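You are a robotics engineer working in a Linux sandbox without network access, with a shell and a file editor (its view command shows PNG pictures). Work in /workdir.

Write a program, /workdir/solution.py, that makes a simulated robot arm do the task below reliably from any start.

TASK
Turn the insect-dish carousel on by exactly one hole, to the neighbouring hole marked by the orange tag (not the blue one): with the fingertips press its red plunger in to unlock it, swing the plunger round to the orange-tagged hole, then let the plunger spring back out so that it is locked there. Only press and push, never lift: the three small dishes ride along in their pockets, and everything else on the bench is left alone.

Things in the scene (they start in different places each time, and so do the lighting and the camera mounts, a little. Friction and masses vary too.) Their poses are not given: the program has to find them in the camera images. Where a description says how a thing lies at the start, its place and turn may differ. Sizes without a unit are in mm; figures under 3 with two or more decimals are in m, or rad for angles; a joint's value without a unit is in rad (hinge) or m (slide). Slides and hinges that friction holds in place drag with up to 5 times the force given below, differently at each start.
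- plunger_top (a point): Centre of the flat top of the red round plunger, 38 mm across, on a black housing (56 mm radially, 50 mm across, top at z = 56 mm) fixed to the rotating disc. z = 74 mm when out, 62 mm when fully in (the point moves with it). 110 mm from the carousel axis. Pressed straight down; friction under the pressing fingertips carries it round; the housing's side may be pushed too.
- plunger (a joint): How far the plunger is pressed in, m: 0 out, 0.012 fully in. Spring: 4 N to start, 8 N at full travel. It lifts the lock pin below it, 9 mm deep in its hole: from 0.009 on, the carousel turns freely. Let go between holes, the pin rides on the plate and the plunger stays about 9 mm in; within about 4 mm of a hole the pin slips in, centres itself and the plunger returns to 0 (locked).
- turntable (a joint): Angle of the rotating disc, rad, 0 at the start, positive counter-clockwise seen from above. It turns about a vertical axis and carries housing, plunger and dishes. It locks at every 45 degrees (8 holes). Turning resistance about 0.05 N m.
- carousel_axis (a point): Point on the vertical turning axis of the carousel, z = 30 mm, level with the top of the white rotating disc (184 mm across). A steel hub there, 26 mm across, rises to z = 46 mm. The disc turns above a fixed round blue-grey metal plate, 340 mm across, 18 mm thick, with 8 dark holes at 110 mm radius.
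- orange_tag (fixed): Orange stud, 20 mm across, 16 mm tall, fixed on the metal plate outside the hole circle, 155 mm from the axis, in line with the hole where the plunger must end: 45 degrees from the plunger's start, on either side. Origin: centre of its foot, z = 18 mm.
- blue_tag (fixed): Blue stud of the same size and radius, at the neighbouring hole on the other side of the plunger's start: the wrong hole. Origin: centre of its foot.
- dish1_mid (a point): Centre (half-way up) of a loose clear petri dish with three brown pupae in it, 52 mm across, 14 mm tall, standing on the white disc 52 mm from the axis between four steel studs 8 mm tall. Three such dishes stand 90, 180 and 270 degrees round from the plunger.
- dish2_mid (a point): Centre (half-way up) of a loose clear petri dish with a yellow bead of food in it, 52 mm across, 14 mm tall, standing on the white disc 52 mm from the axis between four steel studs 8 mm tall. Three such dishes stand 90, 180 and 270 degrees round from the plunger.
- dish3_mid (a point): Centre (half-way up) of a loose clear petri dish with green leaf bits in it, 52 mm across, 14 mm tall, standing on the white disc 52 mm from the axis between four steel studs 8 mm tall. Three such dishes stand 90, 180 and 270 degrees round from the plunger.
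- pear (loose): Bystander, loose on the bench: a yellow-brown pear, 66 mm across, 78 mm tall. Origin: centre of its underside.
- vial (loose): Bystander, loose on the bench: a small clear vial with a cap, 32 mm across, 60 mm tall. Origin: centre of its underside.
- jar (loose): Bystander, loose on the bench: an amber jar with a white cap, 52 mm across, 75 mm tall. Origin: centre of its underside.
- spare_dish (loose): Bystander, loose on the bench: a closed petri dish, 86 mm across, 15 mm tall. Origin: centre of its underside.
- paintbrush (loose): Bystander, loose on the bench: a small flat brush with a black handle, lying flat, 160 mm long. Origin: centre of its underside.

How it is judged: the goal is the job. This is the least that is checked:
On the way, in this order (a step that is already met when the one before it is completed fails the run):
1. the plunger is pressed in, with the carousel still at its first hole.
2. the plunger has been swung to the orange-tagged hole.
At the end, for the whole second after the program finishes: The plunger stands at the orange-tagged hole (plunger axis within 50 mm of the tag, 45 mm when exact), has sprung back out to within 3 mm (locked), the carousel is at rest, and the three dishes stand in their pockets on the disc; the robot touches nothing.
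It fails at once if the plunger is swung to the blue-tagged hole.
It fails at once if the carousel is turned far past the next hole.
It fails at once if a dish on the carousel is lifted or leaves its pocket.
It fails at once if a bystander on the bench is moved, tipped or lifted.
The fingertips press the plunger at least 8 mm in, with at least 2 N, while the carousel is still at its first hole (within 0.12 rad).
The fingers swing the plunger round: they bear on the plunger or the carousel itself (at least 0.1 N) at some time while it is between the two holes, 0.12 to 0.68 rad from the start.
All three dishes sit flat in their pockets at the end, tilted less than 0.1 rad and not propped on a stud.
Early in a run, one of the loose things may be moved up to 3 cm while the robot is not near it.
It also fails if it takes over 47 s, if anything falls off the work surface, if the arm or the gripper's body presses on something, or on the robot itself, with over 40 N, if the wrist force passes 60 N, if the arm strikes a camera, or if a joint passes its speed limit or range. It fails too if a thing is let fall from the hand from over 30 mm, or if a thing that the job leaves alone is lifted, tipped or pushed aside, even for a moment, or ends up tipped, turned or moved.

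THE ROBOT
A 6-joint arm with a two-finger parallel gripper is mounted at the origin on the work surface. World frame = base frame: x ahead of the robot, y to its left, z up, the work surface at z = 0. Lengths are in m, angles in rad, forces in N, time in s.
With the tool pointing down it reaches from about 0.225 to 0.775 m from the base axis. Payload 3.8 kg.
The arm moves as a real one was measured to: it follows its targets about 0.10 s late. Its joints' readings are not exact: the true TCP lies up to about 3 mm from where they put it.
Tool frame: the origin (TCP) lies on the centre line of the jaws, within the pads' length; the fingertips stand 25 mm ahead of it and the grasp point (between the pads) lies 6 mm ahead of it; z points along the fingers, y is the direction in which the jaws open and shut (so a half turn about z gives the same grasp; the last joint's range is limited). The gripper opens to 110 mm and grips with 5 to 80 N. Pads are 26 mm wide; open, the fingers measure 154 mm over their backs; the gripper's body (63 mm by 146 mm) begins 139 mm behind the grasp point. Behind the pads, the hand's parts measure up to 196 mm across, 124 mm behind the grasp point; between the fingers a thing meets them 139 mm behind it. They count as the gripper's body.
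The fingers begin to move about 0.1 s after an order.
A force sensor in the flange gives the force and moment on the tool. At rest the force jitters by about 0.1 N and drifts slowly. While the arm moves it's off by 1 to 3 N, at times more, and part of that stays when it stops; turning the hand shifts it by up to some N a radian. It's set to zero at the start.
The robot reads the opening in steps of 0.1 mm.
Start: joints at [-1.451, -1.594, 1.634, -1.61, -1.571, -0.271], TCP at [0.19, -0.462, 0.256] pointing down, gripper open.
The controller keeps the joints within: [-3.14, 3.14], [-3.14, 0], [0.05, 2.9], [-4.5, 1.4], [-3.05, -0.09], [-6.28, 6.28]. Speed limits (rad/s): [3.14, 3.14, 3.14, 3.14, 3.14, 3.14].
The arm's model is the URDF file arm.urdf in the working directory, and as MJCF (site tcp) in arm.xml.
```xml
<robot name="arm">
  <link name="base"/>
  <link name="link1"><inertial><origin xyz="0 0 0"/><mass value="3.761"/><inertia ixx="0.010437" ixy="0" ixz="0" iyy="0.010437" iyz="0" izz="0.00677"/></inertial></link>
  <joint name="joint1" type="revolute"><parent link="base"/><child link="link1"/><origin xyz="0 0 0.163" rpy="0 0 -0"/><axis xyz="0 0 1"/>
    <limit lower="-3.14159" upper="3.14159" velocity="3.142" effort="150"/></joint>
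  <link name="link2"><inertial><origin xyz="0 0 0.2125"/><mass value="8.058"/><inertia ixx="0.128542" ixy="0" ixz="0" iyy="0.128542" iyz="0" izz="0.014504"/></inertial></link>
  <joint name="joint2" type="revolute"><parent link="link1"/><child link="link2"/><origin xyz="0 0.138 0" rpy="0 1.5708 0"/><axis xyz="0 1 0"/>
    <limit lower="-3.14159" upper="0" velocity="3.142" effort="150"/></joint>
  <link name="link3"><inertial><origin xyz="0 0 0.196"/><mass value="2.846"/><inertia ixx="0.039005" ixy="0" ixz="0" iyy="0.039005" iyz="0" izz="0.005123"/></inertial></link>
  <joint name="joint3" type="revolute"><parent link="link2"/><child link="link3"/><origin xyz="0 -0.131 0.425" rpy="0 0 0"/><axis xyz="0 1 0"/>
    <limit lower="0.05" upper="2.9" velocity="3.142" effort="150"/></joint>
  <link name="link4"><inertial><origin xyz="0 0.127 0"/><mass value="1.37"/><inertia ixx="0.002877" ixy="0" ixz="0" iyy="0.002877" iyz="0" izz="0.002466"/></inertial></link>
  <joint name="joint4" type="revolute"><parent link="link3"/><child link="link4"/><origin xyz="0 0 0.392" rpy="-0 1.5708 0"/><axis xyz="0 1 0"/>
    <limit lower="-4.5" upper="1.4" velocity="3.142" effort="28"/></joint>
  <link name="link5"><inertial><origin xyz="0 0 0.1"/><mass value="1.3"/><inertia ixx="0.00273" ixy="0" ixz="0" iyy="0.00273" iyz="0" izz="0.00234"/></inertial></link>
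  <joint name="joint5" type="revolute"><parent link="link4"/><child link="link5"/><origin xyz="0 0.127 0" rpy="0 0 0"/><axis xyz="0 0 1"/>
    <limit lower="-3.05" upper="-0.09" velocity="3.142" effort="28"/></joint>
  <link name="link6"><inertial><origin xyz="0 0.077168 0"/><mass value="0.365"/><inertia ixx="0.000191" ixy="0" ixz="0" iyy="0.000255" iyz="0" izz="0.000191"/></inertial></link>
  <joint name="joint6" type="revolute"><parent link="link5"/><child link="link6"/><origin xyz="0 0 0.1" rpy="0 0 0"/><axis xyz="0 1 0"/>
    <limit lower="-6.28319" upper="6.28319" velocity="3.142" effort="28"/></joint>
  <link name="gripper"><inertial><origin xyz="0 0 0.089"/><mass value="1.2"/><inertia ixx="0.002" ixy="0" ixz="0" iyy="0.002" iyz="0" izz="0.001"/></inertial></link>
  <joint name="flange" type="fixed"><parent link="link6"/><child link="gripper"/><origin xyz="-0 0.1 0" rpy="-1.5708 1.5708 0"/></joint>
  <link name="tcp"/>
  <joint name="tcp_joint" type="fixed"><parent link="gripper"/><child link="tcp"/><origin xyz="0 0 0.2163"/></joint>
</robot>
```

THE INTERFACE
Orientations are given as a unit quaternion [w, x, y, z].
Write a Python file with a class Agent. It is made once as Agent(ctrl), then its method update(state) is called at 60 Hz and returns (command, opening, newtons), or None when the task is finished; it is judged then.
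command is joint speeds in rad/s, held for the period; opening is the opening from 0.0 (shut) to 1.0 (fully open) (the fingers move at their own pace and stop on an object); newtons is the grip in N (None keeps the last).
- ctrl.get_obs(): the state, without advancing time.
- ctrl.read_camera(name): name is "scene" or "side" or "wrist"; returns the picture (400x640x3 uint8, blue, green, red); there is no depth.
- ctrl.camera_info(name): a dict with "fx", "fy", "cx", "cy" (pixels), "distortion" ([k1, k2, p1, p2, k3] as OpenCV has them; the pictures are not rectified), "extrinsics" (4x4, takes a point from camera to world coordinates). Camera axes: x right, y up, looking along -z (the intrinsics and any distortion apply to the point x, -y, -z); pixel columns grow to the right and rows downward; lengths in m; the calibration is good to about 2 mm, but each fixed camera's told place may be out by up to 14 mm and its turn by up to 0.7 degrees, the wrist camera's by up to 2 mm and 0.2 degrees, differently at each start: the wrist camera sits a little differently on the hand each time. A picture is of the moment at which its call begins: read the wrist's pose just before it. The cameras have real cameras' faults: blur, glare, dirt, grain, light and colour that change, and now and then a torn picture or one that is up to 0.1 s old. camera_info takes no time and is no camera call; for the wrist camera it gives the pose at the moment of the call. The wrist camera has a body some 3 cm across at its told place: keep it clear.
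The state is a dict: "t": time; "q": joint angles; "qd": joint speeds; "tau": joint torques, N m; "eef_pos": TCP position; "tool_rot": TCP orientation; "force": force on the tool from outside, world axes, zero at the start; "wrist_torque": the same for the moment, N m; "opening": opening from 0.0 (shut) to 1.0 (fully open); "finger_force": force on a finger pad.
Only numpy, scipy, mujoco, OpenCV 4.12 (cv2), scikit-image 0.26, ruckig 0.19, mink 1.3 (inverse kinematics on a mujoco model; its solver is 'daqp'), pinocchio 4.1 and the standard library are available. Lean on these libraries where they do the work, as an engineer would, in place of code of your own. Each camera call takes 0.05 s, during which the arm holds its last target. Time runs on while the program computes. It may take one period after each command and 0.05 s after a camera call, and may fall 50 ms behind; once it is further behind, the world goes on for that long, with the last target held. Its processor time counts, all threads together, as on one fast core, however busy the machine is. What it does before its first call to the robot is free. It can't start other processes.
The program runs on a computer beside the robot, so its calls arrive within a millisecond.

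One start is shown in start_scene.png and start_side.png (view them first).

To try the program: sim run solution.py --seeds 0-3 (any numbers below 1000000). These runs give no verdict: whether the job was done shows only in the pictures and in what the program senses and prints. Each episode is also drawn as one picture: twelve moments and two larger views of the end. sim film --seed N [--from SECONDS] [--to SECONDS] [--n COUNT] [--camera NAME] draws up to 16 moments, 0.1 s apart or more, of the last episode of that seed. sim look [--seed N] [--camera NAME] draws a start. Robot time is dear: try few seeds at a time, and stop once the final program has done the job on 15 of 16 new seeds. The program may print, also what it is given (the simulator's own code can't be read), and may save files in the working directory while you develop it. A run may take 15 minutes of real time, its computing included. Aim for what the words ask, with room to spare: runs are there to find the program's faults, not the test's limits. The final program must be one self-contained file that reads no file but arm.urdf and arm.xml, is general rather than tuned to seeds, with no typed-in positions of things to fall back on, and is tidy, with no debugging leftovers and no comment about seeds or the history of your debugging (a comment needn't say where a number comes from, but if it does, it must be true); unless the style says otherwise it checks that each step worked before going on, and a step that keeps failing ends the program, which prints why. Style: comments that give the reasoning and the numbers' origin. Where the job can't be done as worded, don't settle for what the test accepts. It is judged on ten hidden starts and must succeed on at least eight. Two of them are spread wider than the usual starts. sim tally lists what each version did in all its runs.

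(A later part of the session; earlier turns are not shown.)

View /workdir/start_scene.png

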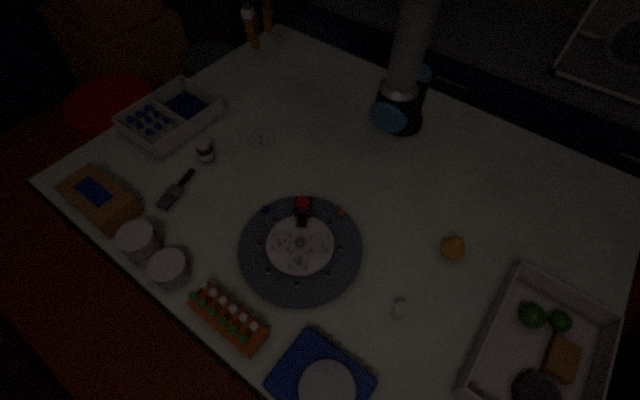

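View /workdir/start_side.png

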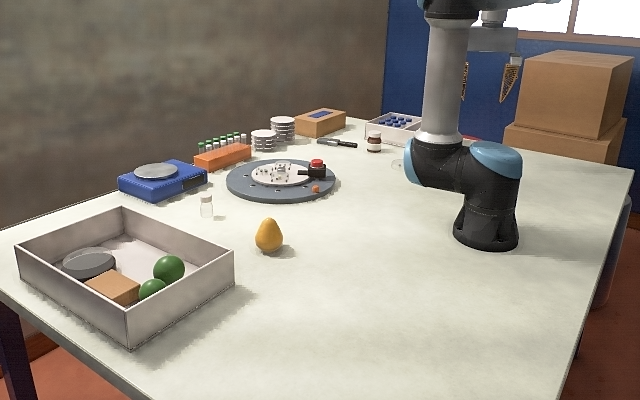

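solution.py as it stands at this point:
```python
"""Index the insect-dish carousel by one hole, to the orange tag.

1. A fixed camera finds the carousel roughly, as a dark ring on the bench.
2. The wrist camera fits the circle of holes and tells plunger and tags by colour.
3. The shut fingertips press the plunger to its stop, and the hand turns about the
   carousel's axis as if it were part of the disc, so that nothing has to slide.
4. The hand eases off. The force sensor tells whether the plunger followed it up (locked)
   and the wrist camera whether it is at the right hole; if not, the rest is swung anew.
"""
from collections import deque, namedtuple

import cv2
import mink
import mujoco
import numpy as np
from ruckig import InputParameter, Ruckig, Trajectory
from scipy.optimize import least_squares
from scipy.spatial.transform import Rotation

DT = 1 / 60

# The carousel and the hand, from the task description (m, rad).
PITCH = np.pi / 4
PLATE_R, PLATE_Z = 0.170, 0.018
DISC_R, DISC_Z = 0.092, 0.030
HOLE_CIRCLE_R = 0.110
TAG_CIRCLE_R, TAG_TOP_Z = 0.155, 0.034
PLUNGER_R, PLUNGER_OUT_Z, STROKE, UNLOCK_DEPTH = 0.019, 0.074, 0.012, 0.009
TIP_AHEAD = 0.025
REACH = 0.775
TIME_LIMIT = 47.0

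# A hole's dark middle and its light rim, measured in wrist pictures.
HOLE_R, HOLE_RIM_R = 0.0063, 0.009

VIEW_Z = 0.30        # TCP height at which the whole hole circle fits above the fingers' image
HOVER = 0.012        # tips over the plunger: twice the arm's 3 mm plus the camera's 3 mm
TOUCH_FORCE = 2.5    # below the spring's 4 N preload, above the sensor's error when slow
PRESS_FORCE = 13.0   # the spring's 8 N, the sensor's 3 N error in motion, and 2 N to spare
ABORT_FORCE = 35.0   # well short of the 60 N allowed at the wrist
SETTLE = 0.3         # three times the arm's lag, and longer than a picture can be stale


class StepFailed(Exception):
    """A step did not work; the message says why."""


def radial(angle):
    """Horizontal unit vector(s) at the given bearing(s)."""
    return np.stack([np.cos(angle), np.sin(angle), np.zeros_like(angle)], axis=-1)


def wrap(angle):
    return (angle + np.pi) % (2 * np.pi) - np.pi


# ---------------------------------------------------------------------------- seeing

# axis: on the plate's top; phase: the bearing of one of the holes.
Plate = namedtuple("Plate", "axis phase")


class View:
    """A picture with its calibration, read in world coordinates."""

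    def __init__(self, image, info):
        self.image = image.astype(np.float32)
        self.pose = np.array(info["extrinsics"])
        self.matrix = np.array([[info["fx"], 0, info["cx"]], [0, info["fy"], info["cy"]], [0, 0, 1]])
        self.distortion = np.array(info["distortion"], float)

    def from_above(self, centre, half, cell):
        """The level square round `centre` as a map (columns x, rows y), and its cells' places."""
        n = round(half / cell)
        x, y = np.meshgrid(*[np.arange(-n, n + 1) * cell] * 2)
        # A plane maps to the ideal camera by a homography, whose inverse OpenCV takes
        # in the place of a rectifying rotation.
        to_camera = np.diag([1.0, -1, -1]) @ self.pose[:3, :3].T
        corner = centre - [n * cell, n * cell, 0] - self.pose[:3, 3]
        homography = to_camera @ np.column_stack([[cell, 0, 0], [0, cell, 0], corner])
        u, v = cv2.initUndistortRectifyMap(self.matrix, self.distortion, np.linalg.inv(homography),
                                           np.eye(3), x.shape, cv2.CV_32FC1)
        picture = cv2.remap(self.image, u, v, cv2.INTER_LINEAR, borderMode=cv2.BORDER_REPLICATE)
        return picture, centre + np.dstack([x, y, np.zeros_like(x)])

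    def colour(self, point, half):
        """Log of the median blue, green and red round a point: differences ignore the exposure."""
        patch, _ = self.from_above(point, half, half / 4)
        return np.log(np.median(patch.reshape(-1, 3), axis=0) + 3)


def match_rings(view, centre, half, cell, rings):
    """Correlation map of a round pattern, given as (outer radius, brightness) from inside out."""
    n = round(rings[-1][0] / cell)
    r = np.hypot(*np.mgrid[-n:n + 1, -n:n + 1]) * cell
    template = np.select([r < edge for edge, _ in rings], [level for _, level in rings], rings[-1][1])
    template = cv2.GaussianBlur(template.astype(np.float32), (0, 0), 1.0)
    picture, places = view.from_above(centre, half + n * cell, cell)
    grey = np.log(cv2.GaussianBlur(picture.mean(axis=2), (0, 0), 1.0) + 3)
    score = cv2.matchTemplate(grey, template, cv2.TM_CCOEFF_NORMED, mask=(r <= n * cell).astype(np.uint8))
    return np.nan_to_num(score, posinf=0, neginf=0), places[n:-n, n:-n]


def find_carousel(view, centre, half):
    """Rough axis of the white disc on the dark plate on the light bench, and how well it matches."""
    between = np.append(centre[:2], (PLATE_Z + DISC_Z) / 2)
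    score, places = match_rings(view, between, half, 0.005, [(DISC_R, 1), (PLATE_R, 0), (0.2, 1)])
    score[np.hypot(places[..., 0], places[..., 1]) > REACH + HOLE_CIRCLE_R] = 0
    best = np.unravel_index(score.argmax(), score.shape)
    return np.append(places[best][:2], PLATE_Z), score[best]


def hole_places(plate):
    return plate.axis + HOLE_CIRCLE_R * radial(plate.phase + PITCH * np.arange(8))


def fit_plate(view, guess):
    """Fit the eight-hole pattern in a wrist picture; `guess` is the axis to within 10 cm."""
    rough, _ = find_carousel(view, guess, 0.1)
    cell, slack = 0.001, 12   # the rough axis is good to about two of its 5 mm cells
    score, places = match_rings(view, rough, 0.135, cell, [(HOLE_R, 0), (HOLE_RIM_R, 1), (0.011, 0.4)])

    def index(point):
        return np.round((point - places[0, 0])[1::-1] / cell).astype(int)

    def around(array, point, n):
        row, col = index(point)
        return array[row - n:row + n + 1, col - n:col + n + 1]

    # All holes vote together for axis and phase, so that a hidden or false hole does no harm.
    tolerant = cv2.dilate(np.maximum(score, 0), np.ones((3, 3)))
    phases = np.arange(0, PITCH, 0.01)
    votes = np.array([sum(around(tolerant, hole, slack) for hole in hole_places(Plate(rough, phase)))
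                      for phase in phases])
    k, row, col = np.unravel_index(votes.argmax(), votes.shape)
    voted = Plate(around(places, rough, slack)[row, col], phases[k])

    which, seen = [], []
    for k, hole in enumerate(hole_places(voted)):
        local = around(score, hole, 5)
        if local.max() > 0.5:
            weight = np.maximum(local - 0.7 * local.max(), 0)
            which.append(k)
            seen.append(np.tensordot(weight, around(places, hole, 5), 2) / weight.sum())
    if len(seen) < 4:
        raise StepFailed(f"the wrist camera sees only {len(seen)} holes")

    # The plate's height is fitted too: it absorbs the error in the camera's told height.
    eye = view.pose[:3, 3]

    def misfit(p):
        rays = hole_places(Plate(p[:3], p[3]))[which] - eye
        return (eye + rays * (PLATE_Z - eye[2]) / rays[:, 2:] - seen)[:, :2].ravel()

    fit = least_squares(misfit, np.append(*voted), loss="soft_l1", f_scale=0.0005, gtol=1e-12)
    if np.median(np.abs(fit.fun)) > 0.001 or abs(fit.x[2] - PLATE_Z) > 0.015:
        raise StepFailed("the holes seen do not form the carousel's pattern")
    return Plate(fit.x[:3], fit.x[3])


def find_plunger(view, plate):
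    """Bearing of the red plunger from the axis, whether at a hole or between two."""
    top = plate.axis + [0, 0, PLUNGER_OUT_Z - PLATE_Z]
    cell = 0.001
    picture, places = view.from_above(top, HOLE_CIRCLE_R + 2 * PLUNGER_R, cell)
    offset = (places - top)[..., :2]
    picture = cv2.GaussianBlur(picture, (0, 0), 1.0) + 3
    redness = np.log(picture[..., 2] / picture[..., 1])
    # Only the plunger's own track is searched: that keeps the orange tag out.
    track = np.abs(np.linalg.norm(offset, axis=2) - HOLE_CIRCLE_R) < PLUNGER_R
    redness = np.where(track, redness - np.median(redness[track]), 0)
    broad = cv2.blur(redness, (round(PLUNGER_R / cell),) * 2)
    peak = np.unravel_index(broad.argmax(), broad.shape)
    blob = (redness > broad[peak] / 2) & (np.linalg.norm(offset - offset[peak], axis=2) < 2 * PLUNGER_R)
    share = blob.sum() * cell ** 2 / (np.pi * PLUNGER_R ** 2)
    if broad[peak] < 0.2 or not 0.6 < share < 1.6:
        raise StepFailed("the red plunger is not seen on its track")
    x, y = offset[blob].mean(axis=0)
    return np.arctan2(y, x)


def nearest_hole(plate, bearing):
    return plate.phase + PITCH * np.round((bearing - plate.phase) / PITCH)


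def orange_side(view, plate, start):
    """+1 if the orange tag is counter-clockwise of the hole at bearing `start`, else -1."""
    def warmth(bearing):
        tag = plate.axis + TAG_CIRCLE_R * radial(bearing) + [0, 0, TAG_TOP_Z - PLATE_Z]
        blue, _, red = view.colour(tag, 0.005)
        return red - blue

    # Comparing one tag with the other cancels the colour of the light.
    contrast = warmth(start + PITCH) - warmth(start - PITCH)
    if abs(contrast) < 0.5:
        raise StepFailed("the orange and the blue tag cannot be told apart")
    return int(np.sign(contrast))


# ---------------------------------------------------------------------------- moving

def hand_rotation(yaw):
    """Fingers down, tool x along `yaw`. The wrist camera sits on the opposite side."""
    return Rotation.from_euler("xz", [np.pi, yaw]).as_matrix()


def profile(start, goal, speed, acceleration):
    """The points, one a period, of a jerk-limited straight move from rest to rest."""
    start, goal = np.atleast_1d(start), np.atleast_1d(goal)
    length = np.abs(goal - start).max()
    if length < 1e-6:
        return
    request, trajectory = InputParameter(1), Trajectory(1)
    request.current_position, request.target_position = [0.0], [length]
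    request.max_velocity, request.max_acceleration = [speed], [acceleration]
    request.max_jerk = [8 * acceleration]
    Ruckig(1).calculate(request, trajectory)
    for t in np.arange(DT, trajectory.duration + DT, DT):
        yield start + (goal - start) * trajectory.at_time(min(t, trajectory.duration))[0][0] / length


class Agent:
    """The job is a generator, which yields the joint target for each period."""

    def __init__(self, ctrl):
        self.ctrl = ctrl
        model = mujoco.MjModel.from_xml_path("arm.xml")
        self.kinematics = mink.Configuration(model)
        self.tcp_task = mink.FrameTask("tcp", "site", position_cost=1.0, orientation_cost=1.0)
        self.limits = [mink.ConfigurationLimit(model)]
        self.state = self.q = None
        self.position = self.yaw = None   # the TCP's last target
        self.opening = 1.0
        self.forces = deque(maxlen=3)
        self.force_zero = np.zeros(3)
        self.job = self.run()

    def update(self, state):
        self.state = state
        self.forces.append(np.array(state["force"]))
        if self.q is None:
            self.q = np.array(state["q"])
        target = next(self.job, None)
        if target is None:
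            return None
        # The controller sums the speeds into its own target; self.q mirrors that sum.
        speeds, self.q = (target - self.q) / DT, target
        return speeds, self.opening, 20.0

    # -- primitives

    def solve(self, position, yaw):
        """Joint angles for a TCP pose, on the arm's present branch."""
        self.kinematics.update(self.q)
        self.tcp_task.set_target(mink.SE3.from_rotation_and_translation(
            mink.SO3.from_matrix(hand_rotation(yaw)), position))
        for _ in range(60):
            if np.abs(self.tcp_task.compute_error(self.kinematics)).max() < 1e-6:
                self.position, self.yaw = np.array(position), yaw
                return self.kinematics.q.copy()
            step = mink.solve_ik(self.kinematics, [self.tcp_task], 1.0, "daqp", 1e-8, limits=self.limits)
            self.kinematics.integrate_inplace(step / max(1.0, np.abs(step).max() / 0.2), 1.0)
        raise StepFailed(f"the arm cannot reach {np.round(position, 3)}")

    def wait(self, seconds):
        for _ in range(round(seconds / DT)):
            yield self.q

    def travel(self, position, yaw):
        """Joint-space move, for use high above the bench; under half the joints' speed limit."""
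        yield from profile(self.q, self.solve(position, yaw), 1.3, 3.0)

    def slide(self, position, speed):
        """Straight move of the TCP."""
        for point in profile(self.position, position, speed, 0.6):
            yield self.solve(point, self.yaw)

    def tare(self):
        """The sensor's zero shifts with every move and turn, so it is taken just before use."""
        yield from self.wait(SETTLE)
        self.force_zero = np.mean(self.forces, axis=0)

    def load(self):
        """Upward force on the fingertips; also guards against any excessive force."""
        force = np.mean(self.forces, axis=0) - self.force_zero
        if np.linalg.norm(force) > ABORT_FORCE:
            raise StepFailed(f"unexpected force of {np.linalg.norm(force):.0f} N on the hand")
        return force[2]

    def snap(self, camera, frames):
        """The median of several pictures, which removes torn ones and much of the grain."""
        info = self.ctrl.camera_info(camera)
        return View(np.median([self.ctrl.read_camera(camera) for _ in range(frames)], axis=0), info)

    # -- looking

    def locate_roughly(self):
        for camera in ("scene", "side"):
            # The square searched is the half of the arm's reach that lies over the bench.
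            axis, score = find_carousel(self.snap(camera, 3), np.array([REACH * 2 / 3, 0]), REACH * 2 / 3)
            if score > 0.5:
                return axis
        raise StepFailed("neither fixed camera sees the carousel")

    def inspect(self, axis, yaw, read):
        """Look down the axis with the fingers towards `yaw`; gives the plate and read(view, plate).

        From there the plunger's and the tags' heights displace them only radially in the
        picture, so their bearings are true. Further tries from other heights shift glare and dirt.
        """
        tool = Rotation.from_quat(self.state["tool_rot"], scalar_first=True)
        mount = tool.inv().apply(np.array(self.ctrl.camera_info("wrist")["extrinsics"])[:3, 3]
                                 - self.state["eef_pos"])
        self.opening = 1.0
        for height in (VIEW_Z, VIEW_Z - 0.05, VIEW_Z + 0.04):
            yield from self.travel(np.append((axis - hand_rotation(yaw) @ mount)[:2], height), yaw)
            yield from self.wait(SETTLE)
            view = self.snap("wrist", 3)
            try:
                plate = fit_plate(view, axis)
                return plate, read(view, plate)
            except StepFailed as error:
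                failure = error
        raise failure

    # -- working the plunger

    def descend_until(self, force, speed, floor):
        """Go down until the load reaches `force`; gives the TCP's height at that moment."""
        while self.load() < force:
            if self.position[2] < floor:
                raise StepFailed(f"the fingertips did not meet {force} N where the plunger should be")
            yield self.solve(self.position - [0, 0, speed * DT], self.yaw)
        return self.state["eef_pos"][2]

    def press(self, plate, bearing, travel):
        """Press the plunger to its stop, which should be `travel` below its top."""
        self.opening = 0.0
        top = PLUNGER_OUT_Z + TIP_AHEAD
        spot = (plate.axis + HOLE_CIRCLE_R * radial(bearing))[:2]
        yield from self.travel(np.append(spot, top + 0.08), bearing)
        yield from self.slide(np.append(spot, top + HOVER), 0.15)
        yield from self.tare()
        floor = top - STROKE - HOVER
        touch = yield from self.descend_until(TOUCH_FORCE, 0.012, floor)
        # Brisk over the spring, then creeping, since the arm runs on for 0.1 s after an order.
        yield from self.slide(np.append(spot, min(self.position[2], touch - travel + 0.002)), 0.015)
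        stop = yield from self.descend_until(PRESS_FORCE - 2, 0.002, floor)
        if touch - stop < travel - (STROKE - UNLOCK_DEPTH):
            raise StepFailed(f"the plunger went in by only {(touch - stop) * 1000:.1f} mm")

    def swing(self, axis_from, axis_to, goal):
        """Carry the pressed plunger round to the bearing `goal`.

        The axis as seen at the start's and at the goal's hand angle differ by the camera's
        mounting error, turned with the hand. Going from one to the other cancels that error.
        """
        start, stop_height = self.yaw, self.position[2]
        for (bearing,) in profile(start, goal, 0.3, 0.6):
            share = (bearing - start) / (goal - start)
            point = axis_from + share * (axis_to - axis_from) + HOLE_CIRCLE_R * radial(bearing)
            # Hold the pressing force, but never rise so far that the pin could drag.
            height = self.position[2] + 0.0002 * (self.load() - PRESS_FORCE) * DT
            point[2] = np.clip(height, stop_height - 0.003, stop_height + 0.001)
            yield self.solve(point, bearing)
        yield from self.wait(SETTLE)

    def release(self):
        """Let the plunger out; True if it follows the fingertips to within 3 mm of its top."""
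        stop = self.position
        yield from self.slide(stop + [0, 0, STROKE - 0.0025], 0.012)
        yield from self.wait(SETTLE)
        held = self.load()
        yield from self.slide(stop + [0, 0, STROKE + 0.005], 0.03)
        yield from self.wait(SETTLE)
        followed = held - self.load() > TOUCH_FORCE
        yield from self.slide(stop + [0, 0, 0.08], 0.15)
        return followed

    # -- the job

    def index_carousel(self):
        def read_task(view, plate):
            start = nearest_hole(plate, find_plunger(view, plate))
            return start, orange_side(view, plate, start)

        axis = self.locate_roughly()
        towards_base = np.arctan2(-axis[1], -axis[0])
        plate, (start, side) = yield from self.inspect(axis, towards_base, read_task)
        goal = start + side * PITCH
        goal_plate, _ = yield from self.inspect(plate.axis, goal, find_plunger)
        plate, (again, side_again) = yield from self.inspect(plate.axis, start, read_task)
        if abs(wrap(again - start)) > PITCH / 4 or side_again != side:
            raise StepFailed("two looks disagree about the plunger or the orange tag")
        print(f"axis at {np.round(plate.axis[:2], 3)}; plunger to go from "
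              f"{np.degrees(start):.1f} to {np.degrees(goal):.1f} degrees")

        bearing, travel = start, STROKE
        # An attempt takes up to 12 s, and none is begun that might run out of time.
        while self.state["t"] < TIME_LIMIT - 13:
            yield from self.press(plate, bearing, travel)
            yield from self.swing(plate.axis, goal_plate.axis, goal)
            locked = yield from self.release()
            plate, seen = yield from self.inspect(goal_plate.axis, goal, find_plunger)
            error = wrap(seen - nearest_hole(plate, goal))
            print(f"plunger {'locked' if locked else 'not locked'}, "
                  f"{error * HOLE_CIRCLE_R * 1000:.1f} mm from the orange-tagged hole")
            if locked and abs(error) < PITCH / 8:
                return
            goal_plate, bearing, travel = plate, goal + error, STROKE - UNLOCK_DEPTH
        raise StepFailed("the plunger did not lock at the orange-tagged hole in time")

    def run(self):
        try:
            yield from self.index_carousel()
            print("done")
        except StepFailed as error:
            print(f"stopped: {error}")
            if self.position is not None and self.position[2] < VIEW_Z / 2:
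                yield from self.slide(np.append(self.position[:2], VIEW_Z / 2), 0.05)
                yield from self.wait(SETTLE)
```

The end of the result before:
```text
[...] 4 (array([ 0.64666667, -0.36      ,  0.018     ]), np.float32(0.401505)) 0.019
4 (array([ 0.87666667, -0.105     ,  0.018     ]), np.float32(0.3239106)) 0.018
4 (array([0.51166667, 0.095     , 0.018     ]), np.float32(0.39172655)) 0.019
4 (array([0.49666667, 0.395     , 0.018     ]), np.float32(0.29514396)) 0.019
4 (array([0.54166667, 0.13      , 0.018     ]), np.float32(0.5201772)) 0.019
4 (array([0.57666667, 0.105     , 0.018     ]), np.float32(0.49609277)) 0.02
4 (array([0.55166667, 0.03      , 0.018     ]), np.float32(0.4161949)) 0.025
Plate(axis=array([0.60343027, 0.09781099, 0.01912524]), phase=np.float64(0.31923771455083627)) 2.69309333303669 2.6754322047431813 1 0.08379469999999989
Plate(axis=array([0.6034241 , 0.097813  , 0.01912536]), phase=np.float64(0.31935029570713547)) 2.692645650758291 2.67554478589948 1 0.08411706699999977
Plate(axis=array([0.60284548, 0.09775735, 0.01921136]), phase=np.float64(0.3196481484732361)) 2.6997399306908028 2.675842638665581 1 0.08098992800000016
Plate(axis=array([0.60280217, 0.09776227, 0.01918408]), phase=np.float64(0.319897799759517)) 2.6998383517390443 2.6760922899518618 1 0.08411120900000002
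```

```bash
cd /workdir; python3 - <<'EOF'
s=open('solution.py').read()
a=s.index("    def locate_roughly"); b=s.index("    def inspect")
s=s[:a]+'''    def locate_roughly(self):
        """The axis to within a few cm. The side camera looks along the bench too flatly for this."""
        for frames in (3, 9):   # the scene camera is dim and grainy: more pictures if in doubt
            # The square searched holds everything the arm can reach ahead of its base.
            axis, score = find_carousel(self.snap("scene", frames), np.array([REACH / 2, 0]), REACH)
            if score > 0.5:
                return axis
        raise StepFailed("the scene camera does not see the carousel")

'''+s[b:]
s=s.replace("1. A fixed camera finds","1. The scene camera finds")
open('solution.py','w').write(s)
EOF
cat > dev/tail.py <<'EOF'


import pickle as _p, time as _t
_Base=Agent
class Agent(_Base):
    def __init__(s,c):
        super().__init__(c); s.log=[]; s.views=[]; s.marks=[]
    def snap(s,cam,n):
        info=s.ctrl.camera_info(cam); v=super().snap(cam,n); s.views.append((cam,info,s.state['t'],v.image.astype('u1'))); return v
    def swing(s,*a):
        s.marks.append(('swing',s.state['t'],a)); s.snap('wrist',1)
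        yield from super().swing(*a)
        s.marks.append(('end',s.state['t'])); s.snap('wrist',1)
    def update(s,st):
        r=super().update(st)
        s.log.append(np.r_[st['t'],st['eef_pos'],st['force']-s.force_zero,s.position if s.position is not None else [0,0,0],s.yaw or 0,st['wrist_torque'],st['opening']])
        if r is None: _p.dump((np.array(s.log),s.views,s.marks),open(f'dev/run_{int(_t.time()*1000)}.pkl','wb'))
        return r
EOF
cat solution.py dev/tail.py > dev/logged.py; sim run dev/logged.py --seeds 0; python3 -c "import matplotlib; print(1)"
```

```text
seed 0: ran (19.12 s, 0.05 s of it while the program computed)
  peaks (forces smoothed over 0.04 s; joint_speed as a share of its limit): {'wrist_N': 16.34, 'joint_speed': 0.41}
  printed:
    axis at [ 0.65  -0.102]; plunger to go from 130.7 to 175.7 degrees
    plunger locked, 1.9 mm from the orange-tagged hole
    done
seed 0 drawn, picture: /workdir/pics/film_2_0.png
1 run
Traceback (most recent call last):
  File "<string>", line 1, in <module>
    import matplotlib; print(1)
    ^^^^^^^^^^^^^^^^^
ModuleNotFoundError: No module named 'matplotlib'
```

```bash
cd /workdir; cat > dev/show.py <<'EOF'
import sys,pickle,glob,cv2,numpy as np
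np.set_printoptions(suppress=True,linewidth=200,precision=2)
f=sorted(glob.glob('dev/run_*.pkl'))[int(sys.argv[1])]
L,V,M=pickle.load(open(f,'rb')); print(M)
for r in L[::5]:
    if r[3]<.108:
        c,s=np.cos(r[10]),np.sin(r[10]); print(f"{r[0]:.2f} z {r[3]*1e3:.2f} cmd {r[9]*1e3:.2f} yaw {np.degrees(r[10]):.1f} Fr {c*r[4]+s*r[5]:.1f} Ft {-s*r[4]+c*r[5]:.1f} Fz {r[6]:.1f} Mz {r[13]:.3f} op {r[14]:.3f}")
im=[v[3] for v in V[1:]]
while len(im)%3: im.append(im[0]*0)
cv2.imwrite('/tmp/a.png',np.vstack([np.hstack(im[i:i+3]) for i in range(0,len(im),3)]))
EOF
python3 dev/show.py -1
```

View /tmp/a.png

View /workdir/pics/film_2_0.png

```text
[('swing', 10.0833, (array([ 0.65, -0.1 ,  0.02]), array([ 0.65, -0.1 ,  0.02]), np.float64(3.066025296951651))), ('end', 13.6833)]
6.93 z 107.32 cmd 106.00 yaw 130.7 Fr 0.3 Ft 0.0 Fz 0.3 Mz -0.022 op 0.004
7.02 z 106.32 cmd 105.00 yaw 130.7 Fr 0.2 Ft 0.4 Fz -0.2 Mz -0.017 op 0.004
7.10 z 105.31 cmd 104.00 yaw 130.7 Fr 0.4 Ft 0.1 Fz 0.1 Mz -0.016 op 0.004
7.18 z 104.31 cmd 103.00 yaw 130.7 Fr 0.5 Ft 0.1 Fz 0.2 Mz -0.012 op 0.004
7.27 z 103.30 cmd 102.00 yaw 130.7 Fr 0.4 Ft 0.0 Fz -0.2 Mz -0.018 op 0.004
7.35 z 102.28 cmd 101.00 yaw 130.7 Fr -0.2 Ft -0.1 Fz 0.1 Mz -0.016 op 0.004
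7.43 z 101.29 cmd 100.00 yaw 130.7 Fr -0.2 Ft 0.2 Fz -0.1 Mz -0.010 op 0.004
7.52 z 100.33 cmd 99.00 yaw 130.7 Fr -0.2 Ft -0.1 Fz -0.1 Mz -0.010 op 0.004
7.60 z 99.31 cmd 98.00 yaw 130.7 Fr -0.1 Ft -0.2 Fz -0.2 Mz -0.013 op 0.004
7.68 z 98.30 cmd 97.00 yaw 130.7 Fr 0.1 Ft 0.1 Fz 0.1 Mz -0.019 op 0.004
7.77 z 97.53 cmd 96.50 yaw 130.7 Fr 1.1 Ft 0.5 Fz 3.8 Mz -0.014 op 0.004
7.85 z 96.89 cmd 95.44 yaw 130.7 Fr 1.1 Ft 0.7 Fz 4.3 Mz -0.012 op 0.004
7.93 z 96.03 cmd 94.19 yaw 130.7 Fr 1.4 Ft 0.5 Fz 4.5 Mz -0.017 op 0.004
8.02 z 94.91 cmd 92.94 yaw 130.7 Fr 1.2 Ft 1.2 Fz 5.1 Mz -0.015 op 0.004
8.10 z 93.66 cmd 91.69 yaw 130.7 Fr 1.6 Ft 0.5 Fz 5.5 Mz -0.016 op 0.004
8.18 z 92.47 cmd 90.44 yaw 130.7 Fr 1.6 Ft 1.1 Fz 5.8 Mz -0.014 op 0.004
8.27 z 91.23 cmd 89.19 yaw 130.7 Fr 1.9 Ft 1.2 Fz 6.2 Mz -0.013 op 0.004
8.35 z 90.01 cmd 88.03 yaw 130.7 Fr 1.7 Ft 1.8 Fz 7.0 Mz -0.015 op 0.004
8.43 z 88.89 cmd 87.78 yaw 130.7 Fr 1.9 Ft 1.6 Fz 6.8 Mz -0.022 op 0.004
8.52 z 88.38 cmd 87.61 yaw 130.7 Fr 2.0 Ft 1.3 Fz 6.9 Mz -0.017 op 0.004
8.60 z 88.17 cmd 87.45 yaw 130.7 Fr 1.9 Ft 1.2 Fz 7.1 Mz -0.011 op 0.004
8.68 z 87.98 cmd 87.28 yaw 130.7 Fr 2.1 Ft 1.3 Fz 7.0 Mz -0.024 op 0.004
8.77 z 87.85 cmd 87.11 yaw 130.7 Fr 2.0 Ft 1.1 Fz 7.1 Mz -0.018 op 0.004
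8.85 z 87.67 cmd 86.95 yaw 130.7 Fr 2.2 Ft 1.1 Fz 7.1 Mz -0.017 op 0.004
8.93 z 87.49 cmd 86.78 yaw 130.7 Fr 2.3 Ft 1.4 Fz 7.2 Mz -0.011 op 0.004
9.02 z 87.35 cmd 86.61 yaw 130.7 Fr 2.2 Ft 1.3 Fz 7.5 Mz -0.016 op 0.004
9.10 z 87.20 cmd 86.45 yaw 130.7 Fr 2.3 Ft 1.4 Fz 7.4 Mz -0.013 op 0.004
9.18 z 87.03 cmd 86.28 yaw 130.7 Fr 2.2 Ft 1.5 Fz 7.6 Mz -0.018 op 0.004
9.27 z 86.88 cmd 86.11 yaw 130.7 Fr 2.1 Ft 1.2 Fz 7.8 Mz -0.010 op 0.004
9.35 z 86.69 cmd 85.95 yaw 130.7 Fr 2.0 Ft 1.2 Fz 7.6 Mz -0.019 op 0.004
9.43 z 86.55 cmd 85.78 yaw 130.7 Fr 2.1 Ft 1.3 Fz 7.7 Mz -0.019 op 0.004
9.52 z 86.38 cmd 85.61 yaw 130.7 Fr 2.1 Ft 1.4 Fz 7.5 Mz -0.013 op 0.004
9.60 z 86.22 cmd 85.45 yaw 130.7 Fr 2.1 Ft 1.3 Fz 7.9 Mz -0.018 op 0.004
9.68 z 86.05 cmd 85.28 yaw 130.7 Fr 2.0 Ft 1.4 Fz 7.8 Mz -0.019 op 0.004
9.77 z 85.89 cmd 85.11 yaw 130.7 Fr 2.3 Ft 1.6 Fz 7.9 Mz -0.015 op 0.004
9.85 z 85.73 cmd 84.95 yaw 130.7 Fr 2.0 Ft 1.3 Fz 8.1 Mz -0.020 op 0.004
9.93 z 85.60 cmd 84.78 yaw 130.7 Fr 2.5 Ft 1.6 Fz 9.2 Mz -0.014 op 0.004
10.02 z 85.52 cmd 84.61 yaw 130.7 Fr 2.8 Ft 1.8 Fz 10.5 Mz -0.021 op 0.004
10.15 z 85.40 cmd 84.50 yaw 130.7 Fr 3.3 Ft 1.3 Fz 12.2 Mz -0.019 op 0.004
10.23 z 85.39 cmd 84.49 yaw 130.7 Fr 3.4 Ft 1.4 Fz 12.5 Mz -0.014 op 0.004
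10.32 z 85.39 cmd 84.48 yaw 131.0 Fr 3.1 Ft 1.0 Fz 12.3 Mz -0.022 op 0.004
10.40 z 85.45 cmd 84.47 yaw 131.5 Fr 3.2 Ft -1.0 Fz 11.7 Mz -0.027 op 0.004
10.48 z 85.40 cmd 84.44 yaw 132.3 Fr 3.3 Ft -1.3 Fz 11.7 Mz -0.028 op 0.004
10.57 z 85.38 cmd 84.42 yaw 133.3 Fr 3.3 Ft -0.7 Fz 11.9 Mz -0.028 op 0.004
10.65 z 85.37 cmd 84.41 yaw 134.5 Fr 3.4 Ft -1.0 Fz 12.4 Mz -0.028 op 0.004
10.73 z 85.36 cmd 84.40 yaw 135.9 Fr 4.2 Ft -0.7 Fz 12.2 Mz -0.038 op 0.004
10.82 z 85.34 cmd 84.40 yaw 137.3 Fr 4.6 Ft -0.1 Fz 12.6 Mz -0.031 op 0.004
10.90 z 85.31 cmd 84.39 yaw 138.8 Fr 4.9 Ft -0.7 Fz 12.6 Mz -0.034 op 0.004
10.98 z 85.32 cmd 84.38 yaw 140.2 Fr 5.4 Ft -0.4 Fz 12.8 Mz -0.030 op 0.004
11.07 z 85.30 cmd 84.38 yaw 141.6 Fr 6.3 Ft -0.3 Fz 13.0 Mz -0.033 op 0.004
11.15 z 85.29 cmd 84.38 yaw 143.1 Fr 7.2 Ft 0.1 Fz 13.1 Mz -0.030 op 0.004
11.23 z 85.28 cmd 84.38 yaw 144.5 Fr 7.7 Ft -0.2 Fz 13.7 Mz -0.033 op 0.004
11.32 z 85.26 cmd 84.40 yaw 145.9 Fr 7.7 Ft 0.7 Fz 13.8 Mz -0.035 op 0.004
11.40 z 85.26 cmd 84.41 yaw 147.4 Fr 8.0 Ft 0.5 Fz 13.9 Mz -0.040 op 0.004
11.48 z 85.25 cmd 84.42 yaw 148.8 Fr 8.7 Ft 0.5 Fz 13.4 Mz -0.045 op 0.004
11.57 z 85.23 cmd 84.44 yaw 150.2 Fr 9.2 Ft 0.5 Fz 14.0 Mz -0.042 op 0.004
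11.65 z 85.25 cmd 84.46 yaw 151.7 Fr 9.0 Ft 0.7 Fz 14.7 Mz -0.044 op 0.004
11.73 z 85.24 cmd 84.48 yaw 153.1 Fr 8.7 Ft 1.0 Fz 14.4 Mz -0.042 op 0.004
11.82 z 85.27 cmd 84.51 yaw 154.5 Fr 9.9 Ft 1.2 Fz 14.1 Mz -0.046 op 0.004
11.90 z 85.25 cmd 84.52 yaw 156.0 Fr 9.4 Ft 1.0 Fz 14.0 Mz -0.040 op 0.004
11.98 z 85.25 cmd 84.54 yaw 157.4 Fr 10.1 Ft 1.4 Fz 14.2 Mz -0.044 op 0.004
12.07 z 85.26 cmd 84.55 yaw 158.8 Fr 10.3 Ft 1.3 Fz 13.9 Mz -0.046 op 0.004
12.15 z 85.26 cmd 84.57 yaw 160.2 Fr 10.4 Ft 1.3 Fz 13.9 Mz -0.043 op 0.004
12.23 z 85.27 cmd 84.59 yaw 161.7 Fr 11.5 Ft 1.3 Fz 14.5 Mz -0.053 op 0.004
12.32 z 85.27 cmd 84.60 yaw 163.1 Fr 11.0 Ft 1.2 Fz 13.6 Mz -0.055 op 0.004
12.40 z 85.28 cmd 84.61 yaw 164.5 Fr 11.9 Ft 1.6 Fz 13.1 Mz -0.060 op 0.004
12.48 z 85.29 cmd 84.62 yaw 166.0 Fr 11.3 Ft 1.3 Fz 14.0 Mz -0.047 op 0.004
12.57 z 85.28 cmd 84.64 yaw 167.4 Fr 12.0 Ft 1.0 Fz 13.6 Mz -0.052 op 0.004
12.65 z 85.27 cmd 84.65 yaw 168.8 Fr 11.9 Ft 1.7 Fz 13.7 Mz -0.057 op 0.004
12.73 z 85.28 cmd 84.66 yaw 170.3 Fr 12.5 Ft 2.1 Fz 13.6 Mz -0.061 op 0.004
12.82 z 85.28 cmd 84.66 yaw 171.7 Fr 12.5 Ft 2.2 Fz 13.2 Mz -0.057 op 0.004
12.90 z 85.31 cmd 84.67 yaw 172.9 Fr 12.7 Ft 2.2 Fz 13.1 Mz -0.062 op 0.004
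12.98 z 85.30 cmd 84.68 yaw 174.0 Fr 12.5 Ft 2.7 Fz 13.3 Mz -0.057 op 0.004
13.07 z 85.31 cmd 84.68 yaw 174.7 Fr 12.2 Ft 2.1 Fz 13.3 Mz -0.053 op 0.004
13.15 z 85.33 cmd 84.68 yaw 175.3 Fr 12.3 Ft 2.7 Fz 12.9 Mz -0.057 op 0.004
13.23 z 85.32 cmd 84.69 yaw 175.6 Fr 12.7 Ft 2.7 Fz 12.8 Mz -0.058 op 0.004
13.32 z 85.30 cmd 84.68 yaw 175.7 Fr 12.9 Ft 3.4 Fz 12.8 Mz -0.062 op 0.004
13.40 z 85.31 cmd 84.68 yaw 175.7 Fr 13.3 Ft 2.9 Fz 13.0 Mz -0.068 op 0.004
13.48 z 85.32 cmd 84.68 yaw 175.7 Fr 13.5 Ft 2.6 Fz 12.9 Mz -0.070 op 0.004
13.57 z 85.32 cmd 84.68 yaw 175.7 Fr 13.6 Ft 2.7 Fz 12.9 Mz -0.076 op 0.004
13.65 z 85.32 cmd 84.68 yaw 175.7 Fr 13.4 Ft 2.6 Fz 13.0 Mz -0.066 op 0.004
13.78 z 85.31 cmd 84.91 yaw 175.7 Fr 13.4 Ft 2.6 Fz 13.0 Mz -0.064 op 0.004
13.87 z 85.47 cmd 85.88 yaw 175.7 Fr 12.2 Ft 3.0 Fz 10.6 Mz -0.064 op 0.004
13.95 z 86.03 cmd 86.88 yaw 175.7 Fr 11.4 Ft 3.3 Fz 7.6 Mz -0.072 op 0.004
14.03 z 86.92 cmd 87.88 yaw 175.7 Fr 10.8 Ft 3.0 Fz 7.3 Mz -0.073 op 0.004
14.12 z 87.92 cmd 88.88 yaw 175.7 Fr 10.2 Ft 3.5 Fz 7.0 Mz -0.067 op 0.004
14.20 z 88.87 cmd 89.88 yaw 175.7 Fr 10.0 Ft 3.4 Fz 6.5 Mz -0.068 op 0.004
14.28 z 89.87 cmd 90.88 yaw 175.7 Fr 10.1 Ft 3.6 Fz 6.1 Mz -0.070 op 0.004
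14.37 z 90.84 cmd 91.88 yaw 175.7 Fr 9.9 Ft 3.6 Fz 5.9 Mz -0.065 op 0.004
14.45 z 91.83 cmd 92.88 yaw 175.7 Fr 9.7 Ft 3.9 Fz 5.4 Mz -0.062 op 0.004
14.53 z 92.80 cmd 93.87 yaw 175.7 Fr 8.3 Ft 3.4 Fz 4.4 Mz -0.068 op 0.004
14.62 z 93.73 cmd 94.18 yaw 175.7 Fr 7.9 Ft 2.8 Fz 3.8 Mz -0.072 op 0.004
14.70 z 94.29 cmd 94.18 yaw 175.7 Fr 7.8 Ft 2.4 Fz 4.0 Mz -0.065 op 0.004
14.78 z 94.41 cmd 94.18 yaw 175.7 Fr 7.7 Ft 2.3 Fz 3.8 Mz -0.072 op 0.004
14.87 z 94.40 cmd 94.18 yaw 175.7 Fr 7.7 Ft 2.2 Fz 3.7 Mz -0.072 op 0.004
14.95 z 94.40 cmd 94.21 yaw 175.7 Fr 7.6 Ft 2.4 Fz 3.6 Mz -0.074 op 0.004
15.03 z 94.45 cmd 95.36 yaw 175.7 Fr 7.4 Ft 2.5 Fz 3.5 Mz -0.078 op 0.004
15.12 z 95.27 cmd 97.81 yaw 175.7 Fr 7.5 Ft 2.1 Fz 3.4 Mz -0.077 op 0.004
15.20 z 97.30 cmd 100.28 yaw 175.7 Fr 7.2 Ft 2.6 Fz 3.2 Mz -0.071 op 0.004
15.28 z 99.58 cmd 101.62 yaw 175.7 Fr 5.5 Ft 4.0 Fz -0.3 Mz -0.066 op 0.004
15.37 z 101.21 cmd 101.68 yaw 175.7 Fr 5.8 Ft 4.1 Fz -0.4 Mz -0.067 op 0.004
15.45 z 101.66 cmd 101.68 yaw 175.7 Fr 5.7 Ft 3.9 Fz -0.4 Mz -0.071 op 0.004
15.53 z 101.69 cmd 101.68 yaw 175.7 Fr 5.9 Ft 4.2 Fz -0.6 Mz -0.068 op 0.004
15.62 z 101.67 cmd 101.68 yaw 175.7 Fr 5.7 Ft 4.3 Fz -0.4 Mz -0.074 op 0.004
15.70 z 101.69 cmd 101.92 yaw 175.7 Fr 5.9 Ft 4.2 Fz -0.5 Mz -0.071 op 0.004
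15.78 z 101.90 cmd 104.37 yaw 175.7 Fr 5.6 Ft 4.0 Fz -1.0 Mz -0.068 op 0.004
15.87 z 103.75 cmd 110.82 yaw 175.7 Fr 5.8 Ft 3.5 Fz -1.3 Mz -0.071 op 0.004
```

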